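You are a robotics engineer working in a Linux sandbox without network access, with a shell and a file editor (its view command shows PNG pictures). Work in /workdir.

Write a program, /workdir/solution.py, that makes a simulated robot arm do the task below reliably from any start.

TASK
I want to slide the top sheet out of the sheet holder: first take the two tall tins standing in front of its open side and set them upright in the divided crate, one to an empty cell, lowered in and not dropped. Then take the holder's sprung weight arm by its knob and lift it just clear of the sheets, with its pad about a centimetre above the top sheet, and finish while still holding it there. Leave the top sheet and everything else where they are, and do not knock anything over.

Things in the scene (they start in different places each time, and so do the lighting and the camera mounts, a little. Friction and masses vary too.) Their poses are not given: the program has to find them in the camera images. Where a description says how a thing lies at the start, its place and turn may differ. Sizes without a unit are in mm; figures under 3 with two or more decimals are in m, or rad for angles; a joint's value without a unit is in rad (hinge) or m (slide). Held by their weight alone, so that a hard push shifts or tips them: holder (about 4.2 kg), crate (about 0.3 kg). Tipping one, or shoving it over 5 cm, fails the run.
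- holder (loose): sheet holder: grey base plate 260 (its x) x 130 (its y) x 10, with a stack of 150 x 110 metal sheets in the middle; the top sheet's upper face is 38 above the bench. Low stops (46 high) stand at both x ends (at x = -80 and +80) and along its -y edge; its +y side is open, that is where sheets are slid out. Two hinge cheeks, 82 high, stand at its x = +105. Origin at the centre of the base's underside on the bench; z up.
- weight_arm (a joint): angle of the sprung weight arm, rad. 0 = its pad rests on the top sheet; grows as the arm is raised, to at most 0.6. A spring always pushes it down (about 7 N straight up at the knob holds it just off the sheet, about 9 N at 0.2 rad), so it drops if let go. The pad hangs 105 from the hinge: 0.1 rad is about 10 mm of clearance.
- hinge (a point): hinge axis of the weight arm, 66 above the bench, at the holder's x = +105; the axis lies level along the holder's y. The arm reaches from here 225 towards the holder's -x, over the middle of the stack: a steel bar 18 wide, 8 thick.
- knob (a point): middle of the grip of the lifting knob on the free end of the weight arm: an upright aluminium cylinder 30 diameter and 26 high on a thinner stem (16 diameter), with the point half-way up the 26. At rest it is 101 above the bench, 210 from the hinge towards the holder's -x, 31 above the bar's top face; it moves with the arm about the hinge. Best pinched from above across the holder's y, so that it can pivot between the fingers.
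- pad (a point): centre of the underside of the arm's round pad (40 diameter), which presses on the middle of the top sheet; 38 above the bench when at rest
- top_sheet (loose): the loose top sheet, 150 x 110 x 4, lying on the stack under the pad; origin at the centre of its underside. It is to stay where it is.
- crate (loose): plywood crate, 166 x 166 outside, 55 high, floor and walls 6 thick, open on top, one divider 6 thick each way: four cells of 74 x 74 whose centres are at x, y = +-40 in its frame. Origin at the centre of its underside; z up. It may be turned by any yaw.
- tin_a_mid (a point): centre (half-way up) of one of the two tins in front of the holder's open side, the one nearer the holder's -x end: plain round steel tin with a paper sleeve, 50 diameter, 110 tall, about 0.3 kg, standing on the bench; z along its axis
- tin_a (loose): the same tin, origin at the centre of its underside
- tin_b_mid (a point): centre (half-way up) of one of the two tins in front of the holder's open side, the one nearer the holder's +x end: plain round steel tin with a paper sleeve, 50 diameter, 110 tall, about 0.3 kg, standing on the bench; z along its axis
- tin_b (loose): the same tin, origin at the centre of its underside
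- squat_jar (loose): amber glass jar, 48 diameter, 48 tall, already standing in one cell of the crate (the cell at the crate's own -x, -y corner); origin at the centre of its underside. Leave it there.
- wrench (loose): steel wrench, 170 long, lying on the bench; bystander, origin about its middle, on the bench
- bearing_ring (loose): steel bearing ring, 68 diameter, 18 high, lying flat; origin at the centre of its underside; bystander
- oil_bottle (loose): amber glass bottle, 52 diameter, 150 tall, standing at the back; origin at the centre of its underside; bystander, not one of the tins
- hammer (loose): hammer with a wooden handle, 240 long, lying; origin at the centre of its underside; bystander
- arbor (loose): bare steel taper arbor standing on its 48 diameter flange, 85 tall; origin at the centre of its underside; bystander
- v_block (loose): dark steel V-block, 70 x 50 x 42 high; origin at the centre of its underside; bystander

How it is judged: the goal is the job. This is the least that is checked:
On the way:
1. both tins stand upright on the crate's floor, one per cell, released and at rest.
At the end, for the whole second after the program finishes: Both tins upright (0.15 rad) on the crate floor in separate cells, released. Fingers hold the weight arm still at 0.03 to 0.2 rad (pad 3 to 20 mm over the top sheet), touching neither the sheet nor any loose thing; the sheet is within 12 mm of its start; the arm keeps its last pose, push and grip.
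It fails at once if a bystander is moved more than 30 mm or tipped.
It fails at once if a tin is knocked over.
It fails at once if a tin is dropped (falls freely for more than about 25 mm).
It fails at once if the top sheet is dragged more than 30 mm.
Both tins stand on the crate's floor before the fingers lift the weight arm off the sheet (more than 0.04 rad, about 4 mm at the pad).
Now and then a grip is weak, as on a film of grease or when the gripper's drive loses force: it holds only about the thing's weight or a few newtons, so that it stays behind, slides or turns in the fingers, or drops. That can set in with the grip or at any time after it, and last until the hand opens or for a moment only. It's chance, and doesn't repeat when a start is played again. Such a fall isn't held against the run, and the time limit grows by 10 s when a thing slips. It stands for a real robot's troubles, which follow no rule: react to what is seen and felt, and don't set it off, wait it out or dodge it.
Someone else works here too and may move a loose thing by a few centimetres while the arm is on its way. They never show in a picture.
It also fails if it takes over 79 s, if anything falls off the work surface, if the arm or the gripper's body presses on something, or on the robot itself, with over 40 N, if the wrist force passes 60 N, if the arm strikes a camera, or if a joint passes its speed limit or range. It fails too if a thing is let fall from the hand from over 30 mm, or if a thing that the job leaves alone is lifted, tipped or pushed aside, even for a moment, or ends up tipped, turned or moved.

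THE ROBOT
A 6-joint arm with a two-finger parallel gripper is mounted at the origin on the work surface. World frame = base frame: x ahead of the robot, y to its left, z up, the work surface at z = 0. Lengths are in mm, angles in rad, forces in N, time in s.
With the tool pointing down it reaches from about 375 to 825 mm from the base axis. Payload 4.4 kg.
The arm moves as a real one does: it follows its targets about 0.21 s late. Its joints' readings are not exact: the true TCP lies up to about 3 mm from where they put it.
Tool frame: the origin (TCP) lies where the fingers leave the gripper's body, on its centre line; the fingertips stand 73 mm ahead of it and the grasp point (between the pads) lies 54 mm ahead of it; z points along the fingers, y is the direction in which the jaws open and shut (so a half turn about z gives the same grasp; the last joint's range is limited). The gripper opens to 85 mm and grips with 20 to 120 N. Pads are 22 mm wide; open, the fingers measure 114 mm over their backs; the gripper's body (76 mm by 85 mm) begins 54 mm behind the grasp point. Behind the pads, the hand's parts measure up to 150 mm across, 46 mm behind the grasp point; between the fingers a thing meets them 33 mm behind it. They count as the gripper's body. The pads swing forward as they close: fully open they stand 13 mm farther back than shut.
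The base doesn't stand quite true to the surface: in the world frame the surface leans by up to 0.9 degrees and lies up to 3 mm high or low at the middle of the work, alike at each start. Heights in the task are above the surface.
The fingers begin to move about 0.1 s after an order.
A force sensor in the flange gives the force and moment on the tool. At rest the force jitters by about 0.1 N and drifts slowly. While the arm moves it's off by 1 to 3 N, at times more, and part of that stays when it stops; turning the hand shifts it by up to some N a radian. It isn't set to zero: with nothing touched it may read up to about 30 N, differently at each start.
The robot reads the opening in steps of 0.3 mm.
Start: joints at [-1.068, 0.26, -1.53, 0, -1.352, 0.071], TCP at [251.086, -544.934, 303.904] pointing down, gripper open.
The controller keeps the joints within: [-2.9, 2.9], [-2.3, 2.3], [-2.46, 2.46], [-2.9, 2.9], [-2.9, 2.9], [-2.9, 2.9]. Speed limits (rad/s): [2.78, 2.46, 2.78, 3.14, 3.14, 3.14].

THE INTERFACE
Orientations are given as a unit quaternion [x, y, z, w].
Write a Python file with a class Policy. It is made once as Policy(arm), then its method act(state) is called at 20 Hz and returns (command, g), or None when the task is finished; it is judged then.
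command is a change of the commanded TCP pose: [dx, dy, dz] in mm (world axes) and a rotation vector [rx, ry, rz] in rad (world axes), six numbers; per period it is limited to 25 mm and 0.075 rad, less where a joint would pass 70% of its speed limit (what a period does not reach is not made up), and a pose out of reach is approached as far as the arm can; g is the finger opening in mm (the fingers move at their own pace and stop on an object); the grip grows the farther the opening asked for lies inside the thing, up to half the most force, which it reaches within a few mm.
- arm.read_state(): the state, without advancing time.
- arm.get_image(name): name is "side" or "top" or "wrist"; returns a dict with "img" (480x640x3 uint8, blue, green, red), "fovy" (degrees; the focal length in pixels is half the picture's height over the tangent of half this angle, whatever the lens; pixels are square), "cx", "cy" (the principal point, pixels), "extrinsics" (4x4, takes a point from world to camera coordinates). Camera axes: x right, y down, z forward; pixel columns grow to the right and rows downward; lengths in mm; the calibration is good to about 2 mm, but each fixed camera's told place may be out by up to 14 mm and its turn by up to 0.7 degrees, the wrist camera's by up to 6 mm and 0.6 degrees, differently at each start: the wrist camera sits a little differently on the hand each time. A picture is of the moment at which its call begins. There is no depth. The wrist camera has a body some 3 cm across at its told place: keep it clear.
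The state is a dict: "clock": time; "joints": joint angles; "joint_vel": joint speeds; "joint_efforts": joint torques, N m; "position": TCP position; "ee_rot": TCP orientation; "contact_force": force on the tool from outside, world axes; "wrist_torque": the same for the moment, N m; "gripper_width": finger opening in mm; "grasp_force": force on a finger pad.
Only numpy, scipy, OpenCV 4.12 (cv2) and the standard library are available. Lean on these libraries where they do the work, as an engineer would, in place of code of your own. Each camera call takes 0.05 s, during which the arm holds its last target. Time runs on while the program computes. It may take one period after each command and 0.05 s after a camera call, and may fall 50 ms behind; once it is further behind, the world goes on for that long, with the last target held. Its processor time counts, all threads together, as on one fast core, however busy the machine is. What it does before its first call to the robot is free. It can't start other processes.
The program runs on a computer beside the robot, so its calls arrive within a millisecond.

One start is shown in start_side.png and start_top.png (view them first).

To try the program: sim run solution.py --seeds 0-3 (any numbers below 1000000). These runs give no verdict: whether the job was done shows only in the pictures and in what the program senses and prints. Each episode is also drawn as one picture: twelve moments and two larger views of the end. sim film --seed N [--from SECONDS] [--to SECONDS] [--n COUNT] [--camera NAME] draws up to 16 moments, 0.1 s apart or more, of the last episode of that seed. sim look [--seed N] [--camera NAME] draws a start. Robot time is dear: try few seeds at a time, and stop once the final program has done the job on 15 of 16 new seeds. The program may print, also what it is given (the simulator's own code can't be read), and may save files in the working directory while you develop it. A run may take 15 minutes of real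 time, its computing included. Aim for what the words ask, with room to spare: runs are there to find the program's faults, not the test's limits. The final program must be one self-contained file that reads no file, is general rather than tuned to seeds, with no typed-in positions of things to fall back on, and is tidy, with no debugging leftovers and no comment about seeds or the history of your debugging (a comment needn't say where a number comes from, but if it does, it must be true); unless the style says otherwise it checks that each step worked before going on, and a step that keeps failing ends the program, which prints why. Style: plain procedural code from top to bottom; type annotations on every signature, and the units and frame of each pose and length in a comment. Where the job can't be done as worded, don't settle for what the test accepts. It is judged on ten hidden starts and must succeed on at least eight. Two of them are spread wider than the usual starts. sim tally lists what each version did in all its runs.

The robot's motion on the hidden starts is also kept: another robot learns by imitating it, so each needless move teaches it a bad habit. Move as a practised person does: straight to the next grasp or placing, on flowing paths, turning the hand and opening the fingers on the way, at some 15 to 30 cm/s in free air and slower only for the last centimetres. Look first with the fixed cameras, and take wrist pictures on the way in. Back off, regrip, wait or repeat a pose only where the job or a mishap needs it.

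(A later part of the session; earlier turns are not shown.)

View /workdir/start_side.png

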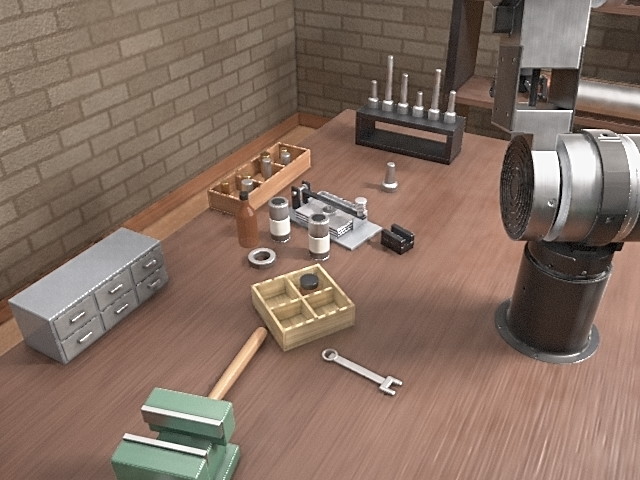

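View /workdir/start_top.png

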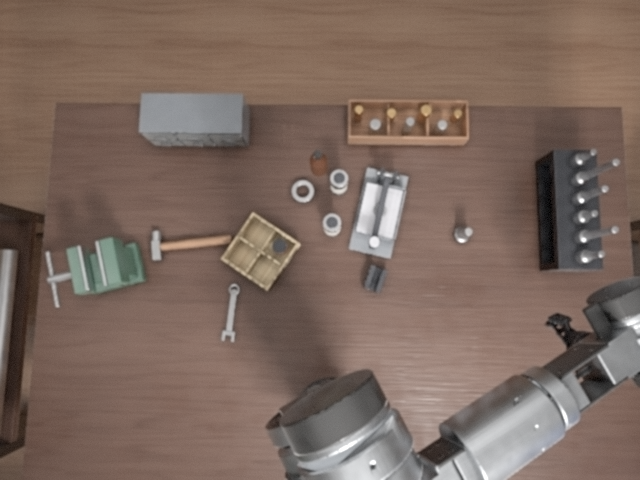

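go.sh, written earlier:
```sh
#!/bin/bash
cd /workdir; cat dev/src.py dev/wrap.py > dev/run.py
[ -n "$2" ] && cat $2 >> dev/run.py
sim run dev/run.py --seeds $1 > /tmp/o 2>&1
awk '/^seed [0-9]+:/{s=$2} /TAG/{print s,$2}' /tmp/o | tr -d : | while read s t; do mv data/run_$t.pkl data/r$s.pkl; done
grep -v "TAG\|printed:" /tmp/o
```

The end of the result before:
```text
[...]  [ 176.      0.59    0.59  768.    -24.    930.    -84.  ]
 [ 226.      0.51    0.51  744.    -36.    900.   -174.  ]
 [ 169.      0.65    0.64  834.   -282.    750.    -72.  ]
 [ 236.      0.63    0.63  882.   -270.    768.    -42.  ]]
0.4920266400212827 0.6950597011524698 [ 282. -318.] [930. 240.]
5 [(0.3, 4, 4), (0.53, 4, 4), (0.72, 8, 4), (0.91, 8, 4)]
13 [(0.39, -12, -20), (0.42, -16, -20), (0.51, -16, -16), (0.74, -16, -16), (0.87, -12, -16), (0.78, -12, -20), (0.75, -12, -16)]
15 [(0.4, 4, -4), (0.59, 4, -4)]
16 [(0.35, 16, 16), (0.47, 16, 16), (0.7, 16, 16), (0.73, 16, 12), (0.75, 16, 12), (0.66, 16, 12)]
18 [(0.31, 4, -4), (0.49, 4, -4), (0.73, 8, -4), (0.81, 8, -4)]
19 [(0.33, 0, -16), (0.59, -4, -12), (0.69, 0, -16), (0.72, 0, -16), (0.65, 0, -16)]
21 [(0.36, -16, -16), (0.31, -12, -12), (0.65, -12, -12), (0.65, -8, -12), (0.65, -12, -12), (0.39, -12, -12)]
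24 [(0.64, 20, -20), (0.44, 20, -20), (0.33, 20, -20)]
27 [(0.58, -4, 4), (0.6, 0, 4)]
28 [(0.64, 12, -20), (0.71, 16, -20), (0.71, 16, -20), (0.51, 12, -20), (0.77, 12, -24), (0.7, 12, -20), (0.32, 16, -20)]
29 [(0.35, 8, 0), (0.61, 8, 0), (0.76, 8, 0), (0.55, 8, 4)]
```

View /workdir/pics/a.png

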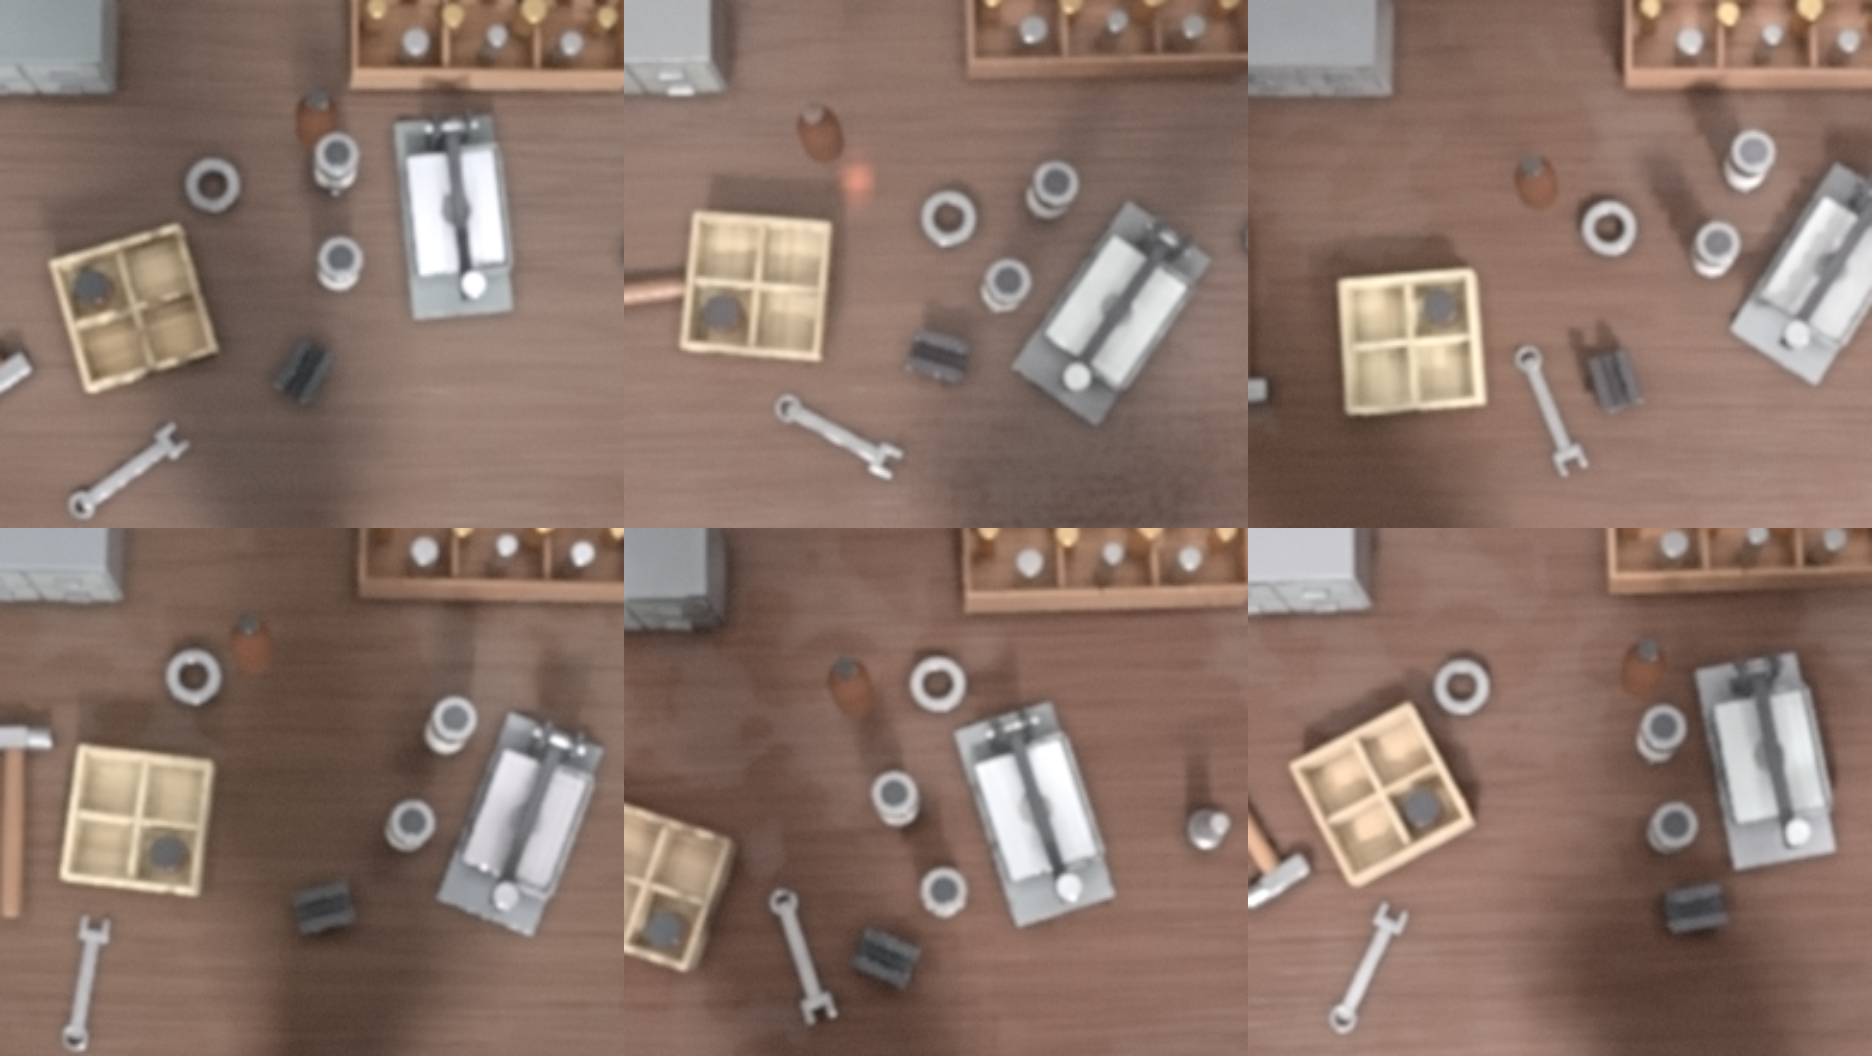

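```bash
cd /workdir && cat -n dev/src.py | sed -n 1,440p
```

```bash
cd /workdir && cat -n dev/src.py | sed -n 441,900p
```

```bash
cd /workdir && cat dev/wrap.py dev/go.sh dev/sum.py dev/t10.py dev/t11.py dev/x2.py; sim tally
```

```text
     1	"""Set two tins in the crate, then lift the sheet holder's weight arm by its knob and hold it.
     2	
     3	The top camera gives the layout. The wrist camera, located against the finger pads, follows each
     4	thing while the hand is on its way and watches whatever is held. The job is one generator, read
     5	from top to bottom, that yields a command every control period.
     6	
     7	Units: mm, rad, N, s. Poses are in the world frame unless a comment says otherwise.
     8	"""
     9	from __future__ import annotations
    10	
    11	from collections.abc import Generator
    12	from dataclasses import dataclass, field
    13	from typing import Any
    14	
    15	import cv2
    16	import numpy as np
    17	from scipy.optimize import least_squares
    18	from scipy.spatial.transform import Rotation
    19	
    20	cv2.setNumThreads(1)
    21	
    22	Array = np.ndarray
    23	Command = tuple[list[float], float]  # change of the TCP pose (mm, rad, world axes), opening (mm)
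    24	
    25	
    26	class StepFailed(Exception):
    27	    """A step kept failing; the message says why."""
    28	
    29	
    30	# ---------------------------------------------------------------- pictures
    31	
    32	BRIGHT, GREY, YELLOW, BLACK = range(4)  # colour maps, scaled so that a clear edge is a step of 1
    33	LOG_TABLE = np.log(np.arange(256, dtype=np.float32) + 8)
    34	
    35	
    36	@dataclass
    37	class View:
    38	    """One picture, ready for measuring."""
    39	    maps: Array  # 480 x 640 x 4 colour maps; NaN where the hand hides the scene
    40	    matrix: Array  # 3 x 4, from world mm to pixels
    41	    eye: Array  # the camera's place, world mm
    42	
    43	
    44	def make_view(shot: dict, shift: Array) -> View:
    45	    """Prepare a camera's picture; shift (mm, world axes) is its true place less its told one."""
    46	    focal = shot["img"].shape[0] / 2 / np.tan(np.radians(shot["fovy"]) / 2)  # pixels
    47	    lens = np.array([[focal, 0, shot["cx"]], [0, focal, shot["cy"]], [0, 0, 1]])
    48	    told = np.asarray(shot["extrinsics"])
    49	    turn = told[:3, :3]
    50	    eye = shift - turn.T @ told[:3, 3]
    51	    blue, green, red = cv2.split(cv2.LUT(cv2.GaussianBlur(shot["img"], (3, 3), 0.7), LOG_TABLE))
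    52	    tint = np.abs(red - green)
    53	    yellow = green - blue - np.maximum(tint, 4 * (green - red) + 0.1)
    54	    maps = cv2.merge([5 * green, -14 * tint, 11 * yellow, -4 * red - 7 * tint])
    55	    return View(maps, lens @ np.c_[turn, -turn @ eye], eye)
    56	
    57	
    58	def project(view: View, points: Array) -> Array:
    59	    """Pixels of points (... x 3, world mm)."""
    60	    rays = points @ view.matrix[:, :3].T + view.matrix[:, 3]
    61	    return rays[..., :2] / np.maximum(rays[..., 2:], 1.0)
    62	
    63	
    64	def read_maps(view: View, pixels: Array) -> Array:
    65	    """The four colour maps at pixels (rows x columns x 2); NaN outside the picture."""
    66	    return cv2.remap(view.maps, pixels.astype(np.float32), None, cv2.INTER_LINEAR,
    67	                     borderMode=cv2.BORDER_CONSTANT, borderValue=(np.nan,) * 4)
    68	
    69	
    70	# ---------------------------------------------------------------- outlines
    71	# An outline has one row per edge point, in mm in the thing's own frame:
    72	#   x, y, top z, foot z, normal x, normal y, colour map, sign.
    73	# The map times the sign is higher inside the edge than outside. An upright wall is bounded in the
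    74	# picture by its foot where it faces the camera, and by its top where it faces away.
    75	# A pose is [x, y, z, yaw]: the thing's origin in world mm and its turn about z in rad.
    76	
    77	
    78	def circle(x: float, radius: float, top: float, foot: float, colour: int, sign: int,
    79	           count: int) -> Array:
    80	    """Outline of an upright cylinder at (x, 0); mm in the thing's frame."""
    81	    angles = np.arange(count) * 2 * np.pi / count
    82	    return np.array([[x + radius * c, radius * s, top, foot, c, s, colour, sign]
    83	                     for c, s in zip(np.cos(angles), np.sin(angles))])
    84	
    85	
    86	def walls(axis: int, places: tuple[float, ...], span: Array, top: float, foot: float, colour: int,
    87	          sign: int) -> Array:
    88	    """Outline of walls at places on an axis, with points at span along the other; mm, own frame."""
    89	    rows = np.array([[place, along, top, foot, np.sign(place), 0, colour, sign]
    90	                     for place in places for along in span])
    91	    return rows if axis == 0 else rows[:, [1, 0, 2, 3, 5, 4, 6, 7]]
    92	
    93	
    94	TIN_HEIGHT = 110.0  # mm
    95	NO_TURN = np.zeros(1)
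    96	TIN = np.vstack([circle(0, 17.1, TIN_HEIGHT, TIN_HEIGHT, BRIGHT, -1, 32),  # dark lid
    97	                 circle(0, 24.7, TIN_HEIGHT, TIN_HEIGHT, BRIGHT, 1, 20)])  # bright rim
    98	# A tin in the fingers, with x towards the wrist camera: lid, rim and the sleeve's upper edge.
    99	SLEEVE = circle(0, 25.2, 71.5, 71.5, BRIGHT, -1, 64)
   100	HELD_TIN = np.vstack([TIN[:32], circle(0, 24, TIN_HEIGHT, TIN_HEIGHT, BRIGHT, 1, 48),
   101	                      SLEEVE[SLEEVE[:, 4] > 0.6]])
   102	KNOB = circle(-105, 14.4, 114, 114, BRIGHT, 1, 32)
   103	HOLDER = np.vstack([walls(0, (-130, 130), np.array([-58, -48, -38, 38, 48, 58]), 10, 0, GREY, 1),
   104	                    walls(1, (65,), np.linspace(-120, 120, 14), 10, 0, GREY, 1),
   105	                    walls(1, (-65,), np.array([-124, -114, 114, 124]), 10, 0, GREY, 1),
   106	                    walls(1, (-63,), np.linspace(-70, 70, 8), 46, 10, GREY, 1),  # long stop
   107	                    walls(1, (-9, 9), np.linspace(-65, 65, 10), 70, 62, BRIGHT, -1),  # bar
   108	                    KNOB[::2]])
   109	CRATE = np.vstack([walls(axis, (-83.7, 83.7), np.linspace(-74, 74, 12), 55, 0, YELLOW, 1)
   110	                   for axis in (0, 1)] +
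   111	                  [walls(axis, (-83.3, 83.3), np.linspace(-70, 70, 10), 55, 55, BRIGHT, 1)
   112	                   for axis in (0, 1)])
   113	BOTTLE = np.vstack([circle(0, 26, 100, 0, GREY, -1, 24), circle(0, 26, 100, 0, BRIGHT, -1, 10),
   114	                    circle(0, 13, 150, 140, GREY, 1, 12)])  # body and cap
   115	# The tips of the open finger pads, about the TCP with z up.
   116	PADS = np.vstack([walls(1, (-42.8, 42.8), np.linspace(-7, 9, 9), -60, -60, BLACK, -1),
   117	                  walls(0, (11,), np.r_[-48:-43.9:0.8, 44:48.1:0.8], -60, -60, BLACK, 1)])
   118	
   119	
   120	def flat_turn(yaw: float) -> Array:
   121	    """3 x 3 rotation by yaw (rad) about z."""
   122	    c, s = np.cos(yaw), np.sin(yaw)
   123	    return np.array([[c, -s, 0], [s, c, 0], [0, 0, 1]])
   124	
   125	
   126	def to_world(pose: Array, points: Array) -> Array:
   127	    """World mm of points given in mm in the frame of a thing at pose."""
   128	    return np.asarray(points) @ flat_turn(pose[3]).T + pose[:3]
   129	
   130	
   131	def seen_edges(view: View, outline: Array, pose: Array) -> tuple[Array, Array]:
   132	    """The outline's points (mm) and normals in the thing's frame, as this camera sees them."""
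   133	    eye = (view.eye - pose[:3]) @ flat_turn(pose[3])
   134	    facing = np.sum((eye[:2] - outline[:, :2]) * outline[:, 4:6], axis=1) > 0
   135	    points = np.c_[outline[:, :2], np.where(facing, outline[:, 3], outline[:, 2])]
   136	    return points, np.c_[outline[:, 4:6], np.zeros(len(outline))]
   137	
   138	
   139	def read_edges(view: View, outline: Array, pixels: Array) -> Array:
   140	    """Each outline point's own signed colour map at its row of pixels."""
   141	    values = read_maps(view, pixels)
   142	    return values[np.arange(len(outline)), :, outline[:, 6].astype(int)] * outline[:, 7:]
   143	
   144	
   145	def match(view: View, outline: Array, pose: Array, offsets: Array, gap: float) -> Array:
   146	    """Edge contrast (-1 to 1), taken gap mm to each side, at pose + each offset (world mm)."""
   147	    points, normals = seen_edges(view, outline, pose)
   148	    steps = (offsets @ view.matrix[:, :3].T).astype(np.float32)
   149	    sides = []
   150	    for side in (-gap, gap):
   151	        rays = to_world(pose, points + side * normals) @ view.matrix[:, :3].T + view.matrix[:, 3]
   152	        u, v, w = (rays[:, i, None].astype(np.float32) + steps[:, i] for i in range(3))
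   153	        sides.append(read_edges(view, outline, np.dstack([u / w, v / w])))
   154	    return np.nansum(np.clip(sides[0] - sides[1], -1, 1), axis=0) / len(outline)
   155	
   156	
   157	def disc_grid(radius: float, step: float) -> Array:
   158	    """Level offsets (n x 3, mm) that fill a disc."""
   159	    line = np.arange(-(radius // step), radius // step + 1) * step
   160	    x, y = np.meshgrid(line, line)
   161	    return np.c_[x.ravel(), y.ravel(), np.zeros(x.size)][np.hypot(x, y).ravel() <= radius]
   162	
   163	
   164	def search(view: View, outline: Array, guess: Array, offsets: Array, turns: Array,
   165	           gap: float) -> tuple[Array, float]:
   166	    """Best pose among the guess plus offsets (world mm) and turns (rad), and its contrast."""
   167	    scores = np.array([match(view, outline, guess + [0, 0, 0, turn], offsets, gap)
   168	                       for turn in turns])
   169	    turn, place = np.unravel_index(np.argmax(scores), scores.shape)
   170	    return guess + np.r_[offsets[place], turns[turn]], float(scores[turn, place])
   171	
   172	
   173	def nearest_edges(view: View, outline: Array, pixels: Array, across: Array,
   174	                  reach: float) -> tuple[Array, Array]:
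   175	    """Strongest edge within reach (pixels) along each unit direction: its pixel and its step."""
   176	    along = np.arange(-reach - 1.5, reach + 1.6, 0.5)
   177	    profile = read_edges(view, outline, pixels[:, None] + along[:, None] * across[:, None])
   178	    steps = profile[:, :-6] - profile[:, 6:]
   179	    hidden = np.isnan(steps).any(axis=1)
   180	    steps = np.nan_to_num(steps)
   181	    strongest = steps.max(axis=1)
   182	    near = np.abs(along[3:-3] - along[3:-3][steps.argmax(axis=1), None]) <= 2
   183	    weights = np.maximum(steps - 0.6 * strongest[:, None], 0) * near + 1e-9
   184	    found = weights @ along[3:-3] / weights.sum(axis=1)
   185	    return pixels + found[:, None] * across, np.where(hidden, np.nan, strongest)
   186	
   187	
   188	def refine(view: View, outline: Array, guess: Array, slack: Array) -> tuple[Array, float, float]:
   189	    """Fit a pose to the edges near the guess, which is trusted to slack (mm, mm, mm, rad).
   190	
   191	    Returns the pose, how well the edges that fit pin it in its weakest direction (1 for a whole
   192	    circle or square), and the share of the visible outline that fits.
   193	    """
   194	    pose = guess
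   195	    for reach in (6.0, 2.5):  # pixels
   196	        points, normals = seen_edges(view, outline, pose)
   197	        pixels = project(view, to_world(pose, points))
   198	        tangent = project(view, to_world(pose, points + np.cross([0, 0, 1], normals))) - pixels
   199	        across = np.c_[-tangent[:, 1], tangent[:, 0]] / np.linalg.norm(tangent, axis=1)[:, None]
   200	        edges, steps = nearest_edges(view, outline, pixels, across, reach)
   201	        clear = steps > 0.4
   202	
   203	        def misfit(change: Array) -> Array:
   204	            """Distances from the edges in pixels, then the change of pose in units of slack."""
   205	            moved = project(view, to_world(guess + change * slack, points))
   206	            return np.r_[np.sum((moved - edges) * across, axis=1)[clear], change]
   207	
   208	        fit = least_squares(misfit, (pose - guess) / slack, loss="soft_l1", f_scale=0.5,
   209	                            max_nfev=8, x_scale="jac")
   210	        pose = guess + fit.x * slack
   211	    fitting = normals[clear][np.abs(fit.fun[:-4]) < 1.6, :2]
   212	    pinned = 2 * np.linalg.eigvalsh(fitting.T @ fitting)[0] / len(outline)
   213	    return pose, pinned, len(fitting) / max(np.isfinite(steps).sum(), 1)
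   214	
   215	
   216	# ---------------------------------------------------------------- finding things
   217	
   218	JAR_CELL = np.array([-40.0, -40, 6])  # mm, its floor in the crate frame
   219	
   220	
   221	@dataclass(eq=False)
   222	class Thing:
   223	    """Something on the bench that the cameras follow."""
   224	    name: str
   225	    outline: Array
   226	    pose: Array  # world mm and rad
   227	    radius: float  # mm, of the upright cylinder that the hand keeps out of
   228	    height: float  # mm
   229	    seen: float = -np.inf  # s, when the wrist camera last found it
   230	
   231	
   232	@dataclass
   233	class Scene:
   234	    """The things that the job needs or must steer clear of."""
   235	    holder: Thing
   236	    crate: Thing
   237	    tins: list[Thing]
   238	    bottles: list[Thing]  # empty if the bottle stands out of the way
   239	
   240	
   241	def find_large(view: View, outline: Array, colour: int, turns: Array) -> Array | None:
   242	    """Pose of the crate or the holder: try its outline on the largest patches of its colour."""
   243	    x, y = np.meshgrid(np.arange(200.0, 960, 10), np.arange(-580.0, 580, 10))  # world mm
   244	    plan = np.nan_to_num(read_maps(view, project(view, np.dstack([x, y, 0 * x + 30])))[..., colour])
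   245	    plan = np.clip(plan - np.median(plan), 0, 2)
   246	    patches = cv2.blur(plan, (13, 13)) - 0.5 * cv2.blur(plan, (31, 31))
   247	    patches[np.abs(np.hypot(x, y) - 600) > 250] = -np.inf
   248	    tries = []
   249	    for _ in range(5):
   250	        peak = np.unravel_index(np.argmax(patches), patches.shape)
   251	        patches[np.hypot(x - x[peak], y - y[peak]) < 130] = -np.inf
   252	        guess = np.array([x[peak], y[peak], 0, 0])
   253	        tries.append(search(view, outline, guess, disc_grid(60, 10), turns, 8))
   254	    pose, contrast = max(tries, key=lambda found: found[1])
   255	    pose, _ = search(view, outline, pose, disc_grid(15, 3), np.linspace(-0.15, 0.15, 11), 4)
   256	    return pose if contrast > 0.45 else None
   257	
   258	
   259	def find_tin(view: View, guess: Array, radius: float, others: list[Array]) -> Array | None:
   260	    """Pose of an upright tin within radius (mm) of the guess, away from the other tins' poses."""
   261	    offsets = disc_grid(radius, 3)
   262	    scores = match(view, TIN, guess, offsets, 3)
   263	    # The bearing ring looks like a tin's top, except that the bench shows through it.
   264	    middles = read_maps(view, project(view, guess[:3] + offsets + [0, 0, TIN_HEIGHT])[None])[0]
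   265	    scores[~(middles[:, GREY] > np.nanmedian(view.maps[::16, ::16, GREY]) / 2)] = 0
   266	    for other in others:
   267	        scores[np.linalg.norm(guess[:2] + offsets[:, :2] - other[:2], axis=1) < 40] = 0
   268	    return guess + np.r_[offsets[np.argmax(scores)], 0] if scores.max() > 0.5 else None
   269	
   270	
   271	def survey(view: View) -> Scene:
   272	    """Find the layout in the top camera's picture."""
   273	    holder = find_large(view, HOLDER, GREY, np.arange(-np.pi, np.pi, 0.13))
   274	    crate = find_large(view, CRATE, YELLOW, np.arange(0, np.pi / 2, 0.13))
   275	    if holder is None or crate is None:
   276	        raise StepFailed("the top camera does not show both the holder and the crate")
   277	
   278	    # Turn the crate's frame so that the jar's dark lid is in its -x, -y cell.
   279	    quarters = [crate + [0, 0, 0, turn] for turn in np.arange(4) * np.pi / 2]
   280	    lids = np.array([to_world(pose, disc_grid(12, 4) + JAR_CELL + [0, 0, 48]) for pose in quarters])
   281	    colours = read_maps(view, project(view, lids)).mean(axis=1)
   282	    crate = quarters[np.argmax(colours[:, GREY] - colours[:, YELLOW])]
   283	
   284	    # The holder's two ends look much alike from here; the tins mark its open side.
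   285	    for holder in (holder, holder + [0, 0, 0, np.pi]):
   286	        front = np.r_[to_world(holder, [0, 150, 0]), 0]
   287	        first = find_tin(view, front, 150, [])
   288	        second = None if first is None else find_tin(view, front, 150, [first])
   289	        if second is not None:
   290	            break
   291	    else:
   292	        raise StepFailed("the top camera does not show two tins in front of the holder")
   293	    tins = [first, second]
   294	    tins.sort(key=lambda tin: np.dot(tin[:3], flat_turn(holder[3])[:, 0]))
   295	
   296	    between = np.r_[(front[:3] + crate[:3]) / 2, 0]
   297	    bottle, contrast = search(view, BOTTLE, between, disc_grid(350, 6), NO_TURN, 9)
   298	    return Scene(Thing("holder", HOLDER, holder, 15, 114), Thing("crate", CRATE, crate, 83, 55),
   299	                 [Thing(name, TIN, tin, 25, TIN_HEIGHT) for name, tin in zip(("tin a", "tin b"), tins)],
   300	                 [Thing("bottle", BOTTLE, bottle, 26, 150)] if contrast > 0.4 else [])
   301	
   302	
   303	# ---------------------------------------------------------------- the arm
   304	# A hand pose is [x, y, z, yaw, pitch]: the grasp point in world mm, the heading of the tool's x
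   305	# axis in rad, and the turn about the jaws' axis in rad (0 with the fingers pointing down).
   306	
   307	PERIOD = 0.05  # s
   308	GRASP_AHEAD = 54.0  # mm from the TCP to the grasp point
   309	WIDE_OPEN = 85.0  # mm
   310	SPEED = 250.0  # mm/s in free air
   311	CLIMB_SPEED = 190.0  # mm/s up and down
   312	ACCELERATION = 600.0  # mm/s^2
   313	TURN_LEVER = 300.0  # mm of travel that take as long as one rad of turn
   314	PICTURE_GAP = 0.25  # s between wrist pictures
   315	TRAVEL_HEIGHT = 185.0  # mm, world; the empty hand passes over everything
   316	ATTEMPTS = 4
   317	
   318	
   319	@dataclass
   320	class Robot:
   321	    """The arm, and what has been asked of it."""
   322	    arm: Any
   323	    state: dict
   324	    target: Array  # commanded hand pose
   325	    velocity: Array = field(default_factory=lambda: np.zeros(5))  # of the target, mm/s and rad/s
   326	    opening: float = WIDE_OPEN  # mm, commanded
   327	    camera_shift: Array = field(default_factory=lambda: np.zeros(3))  # mm, tool frame
   328	    stepped: float = 0.0  # s, time of the last command
   329	    looked: float = -np.inf  # s, time of the last wrist picture
   330	
   331	
   332	def wrap(angle: float, period: float) -> float:
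   333	    """The angle (rad) moved by whole periods to lie nearest zero."""
   334	    return (angle + period / 2) % period - period / 2
   335	
   336	
   337	def hand_turn(pose: Array) -> Rotation:
   338	    """World orientation of the tool frame at a hand pose."""
   339	    return Rotation.from_euler("ZYX", [pose[3], pose[4], np.pi])
   340	
   341	
   342	def hand_pose(state: dict) -> Array:
   343	    """The hand pose that the joints report."""
   344	    turn = Rotation.from_quat(state["ee_rot"])
   345	    return np.r_[state["position"] + turn.apply([0, 0, GRASP_AHEAD]), turn.as_euler("ZYX")[:2]]
   346	
   347	
   348	def command(robot: Robot, pose: Array) -> Command:
   349	    """Move the commanded hand pose to pose."""
   350	    before, after = hand_turn(robot.target), hand_turn(pose)
   351	    ahead = [0, 0, GRASP_AHEAD]
   352	    shift = pose[:3] - after.apply(ahead) - robot.target[:3] + before.apply(ahead)
   353	    robot.target = pose
   354	    robot.stepped = robot.arm.read_state()["clock"]
   355	    return [*shift, *(after * before.inv()).as_rotvec()], robot.opening
   356	
   357	
   358	def halt(robot: Robot) -> Command:
   359	    """Stop going up or down, and take back what the arm has not yet followed."""
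   360	    robot.velocity[:] = 0
   361	    height = robot.target[2] + np.clip(hand_pose(robot.state)[2] - robot.target[2], -20, 20)
   362	    return command(robot, np.r_[robot.target[:2], height, robot.target[3:]])
   363	
   364	
   365	def steer(robot: Robot, goal: Array, climb: float = CLIMB_SPEED) -> Command:
   366	    """One smooth step towards a hand pose, at no more than climb mm/s up or down."""
   367	    elapsed = np.clip(robot.arm.read_state()["clock"] - robot.stepped, PERIOD, 2 * PERIOD)
   368	    step = np.zeros(5)
   369	    for axes, scale, top in (([0, 1], 1, SPEED), ([2], 1, climb), ([3, 4], TURN_LEVER, SPEED)):
   370	        error = (goal - robot.target)[axes] * scale
   371	        distance = np.linalg.norm(error) + 1e-9
   372	        braking = np.sqrt(1.6 * ACCELERATION * distance + 40.0 ** 2) - 40.0
   373	        change = error / distance * min(top, braking, distance / elapsed) - robot.velocity[axes] * scale
   374	        change *= min(1.0, ACCELERATION * elapsed / (np.linalg.norm(change) + 1e-9))
   375	        robot.velocity[axes] += change / scale
   376	        step[axes] = robot.velocity[axes] * elapsed
   377	    # Stay inside the controller's limits per period, so that no part of a step is lost.
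   378	    load = (np.linalg.norm(step[:3]) + GRASP_AHEAD * abs(step[4])) / 24.9, np.hypot(*step[3:]) / 0.074
   379	    return command(robot, robot.target + step / max(1.0, *load))
   380	
   381	
   382	def over_and_down(robot: Robot, goal: Array, cruise: float, hover: float) -> Array:
   383	    """The hand pose to head for now, on a way up to cruise, across, and down through hover.
   384	
   385	    Both are heights of the grasp point in world mm; below hover the hand is lined up with the goal.
   386	    """
   387	    here = robot.target
   388	    away = np.linalg.norm(goal[:2] - here[:2]) + 60 * np.linalg.norm(goal[3:] - here[3:])  # mm
   389	    way = goal.copy()
   390	    if away > 45:
   391	        way[2] = max(cruise, min(here[2], cruise + 0.25 * (away - 45)))
   392	    elif away > (4 if here[2] > hover - 3 else 8):
   393	        way[2] = max(hover, goal[2])
   394	    else:
   395	        return way
   396	    if here[2] < way[2] - (45 if away > 45 else 12):
   397	        way[[0, 1, 3, 4]] = here[[0, 1, 3, 4]]
   398	    return way
   399	
   400	
   401	def arrived(robot: Robot, goal: Array, level: float, height: float) -> bool:
   402	    """Whether the hand itself is within level and height (mm) of a hand pose."""
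   403	    error = hand_pose(robot.state) - goal
   404	    return np.hypot(*error[:2]) < level and abs(error[2]) < height
   405	
   406	
   407	def ticks(robot: Robot, seconds: float) -> Generator[float, None, None]:
   408	    """Count control periods for a time; yields the seconds gone."""
   409	    start = robot.state["clock"]
   410	    while robot.state["clock"] - start < seconds:
   411	        yield robot.state["clock"] - start
   412	
   413	
   414	def grip(robot: Robot, size: float) -> Generator[Command, None, bool]:
   415	    """Close lightly on something of a size (mm) across; tell whether the pads bear on it.
   416	
   417	    The pads swing forward under load, so a hard squeeze would press the thing into its support.
   418	    """
   419	    robot.opening = size - 0.55
   420	    goal = robot.target.copy()
   421	    for gone in ticks(robot, 1.2):
   422	        if robot.state["gripper_width"] > size + 10 and gone > 0.15:
   423	            goal[2] = hand_pose(robot.state)[2]  # so that the arm does not creep on downwards
   424	        yield steer(robot, goal)
   425	        if robot.state["grasp_force"] > 7 and robot.state["gripper_width"] < size + 1:
   426	            return True
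   427	        if gone > 0.6:
   428	            robot.opening -= 0.2
   429	    return False
   430	
   431	
   432	def release(robot: Robot, opening: float) -> Generator[Command, None, None]:
   433	    """Open the fingers to an opening (mm), and wait until they have let go."""
   434	    free = min(robot.state["gripper_width"] + 8, opening - 2)  # mm
   435	    robot.opening = opening
   436	    goal = robot.target
   437	    for _ in ticks(robot, 2.0):
   438	        yield steer(robot, goal)
   439	        if robot.state["gripper_width"] > free:
   440	            return
```

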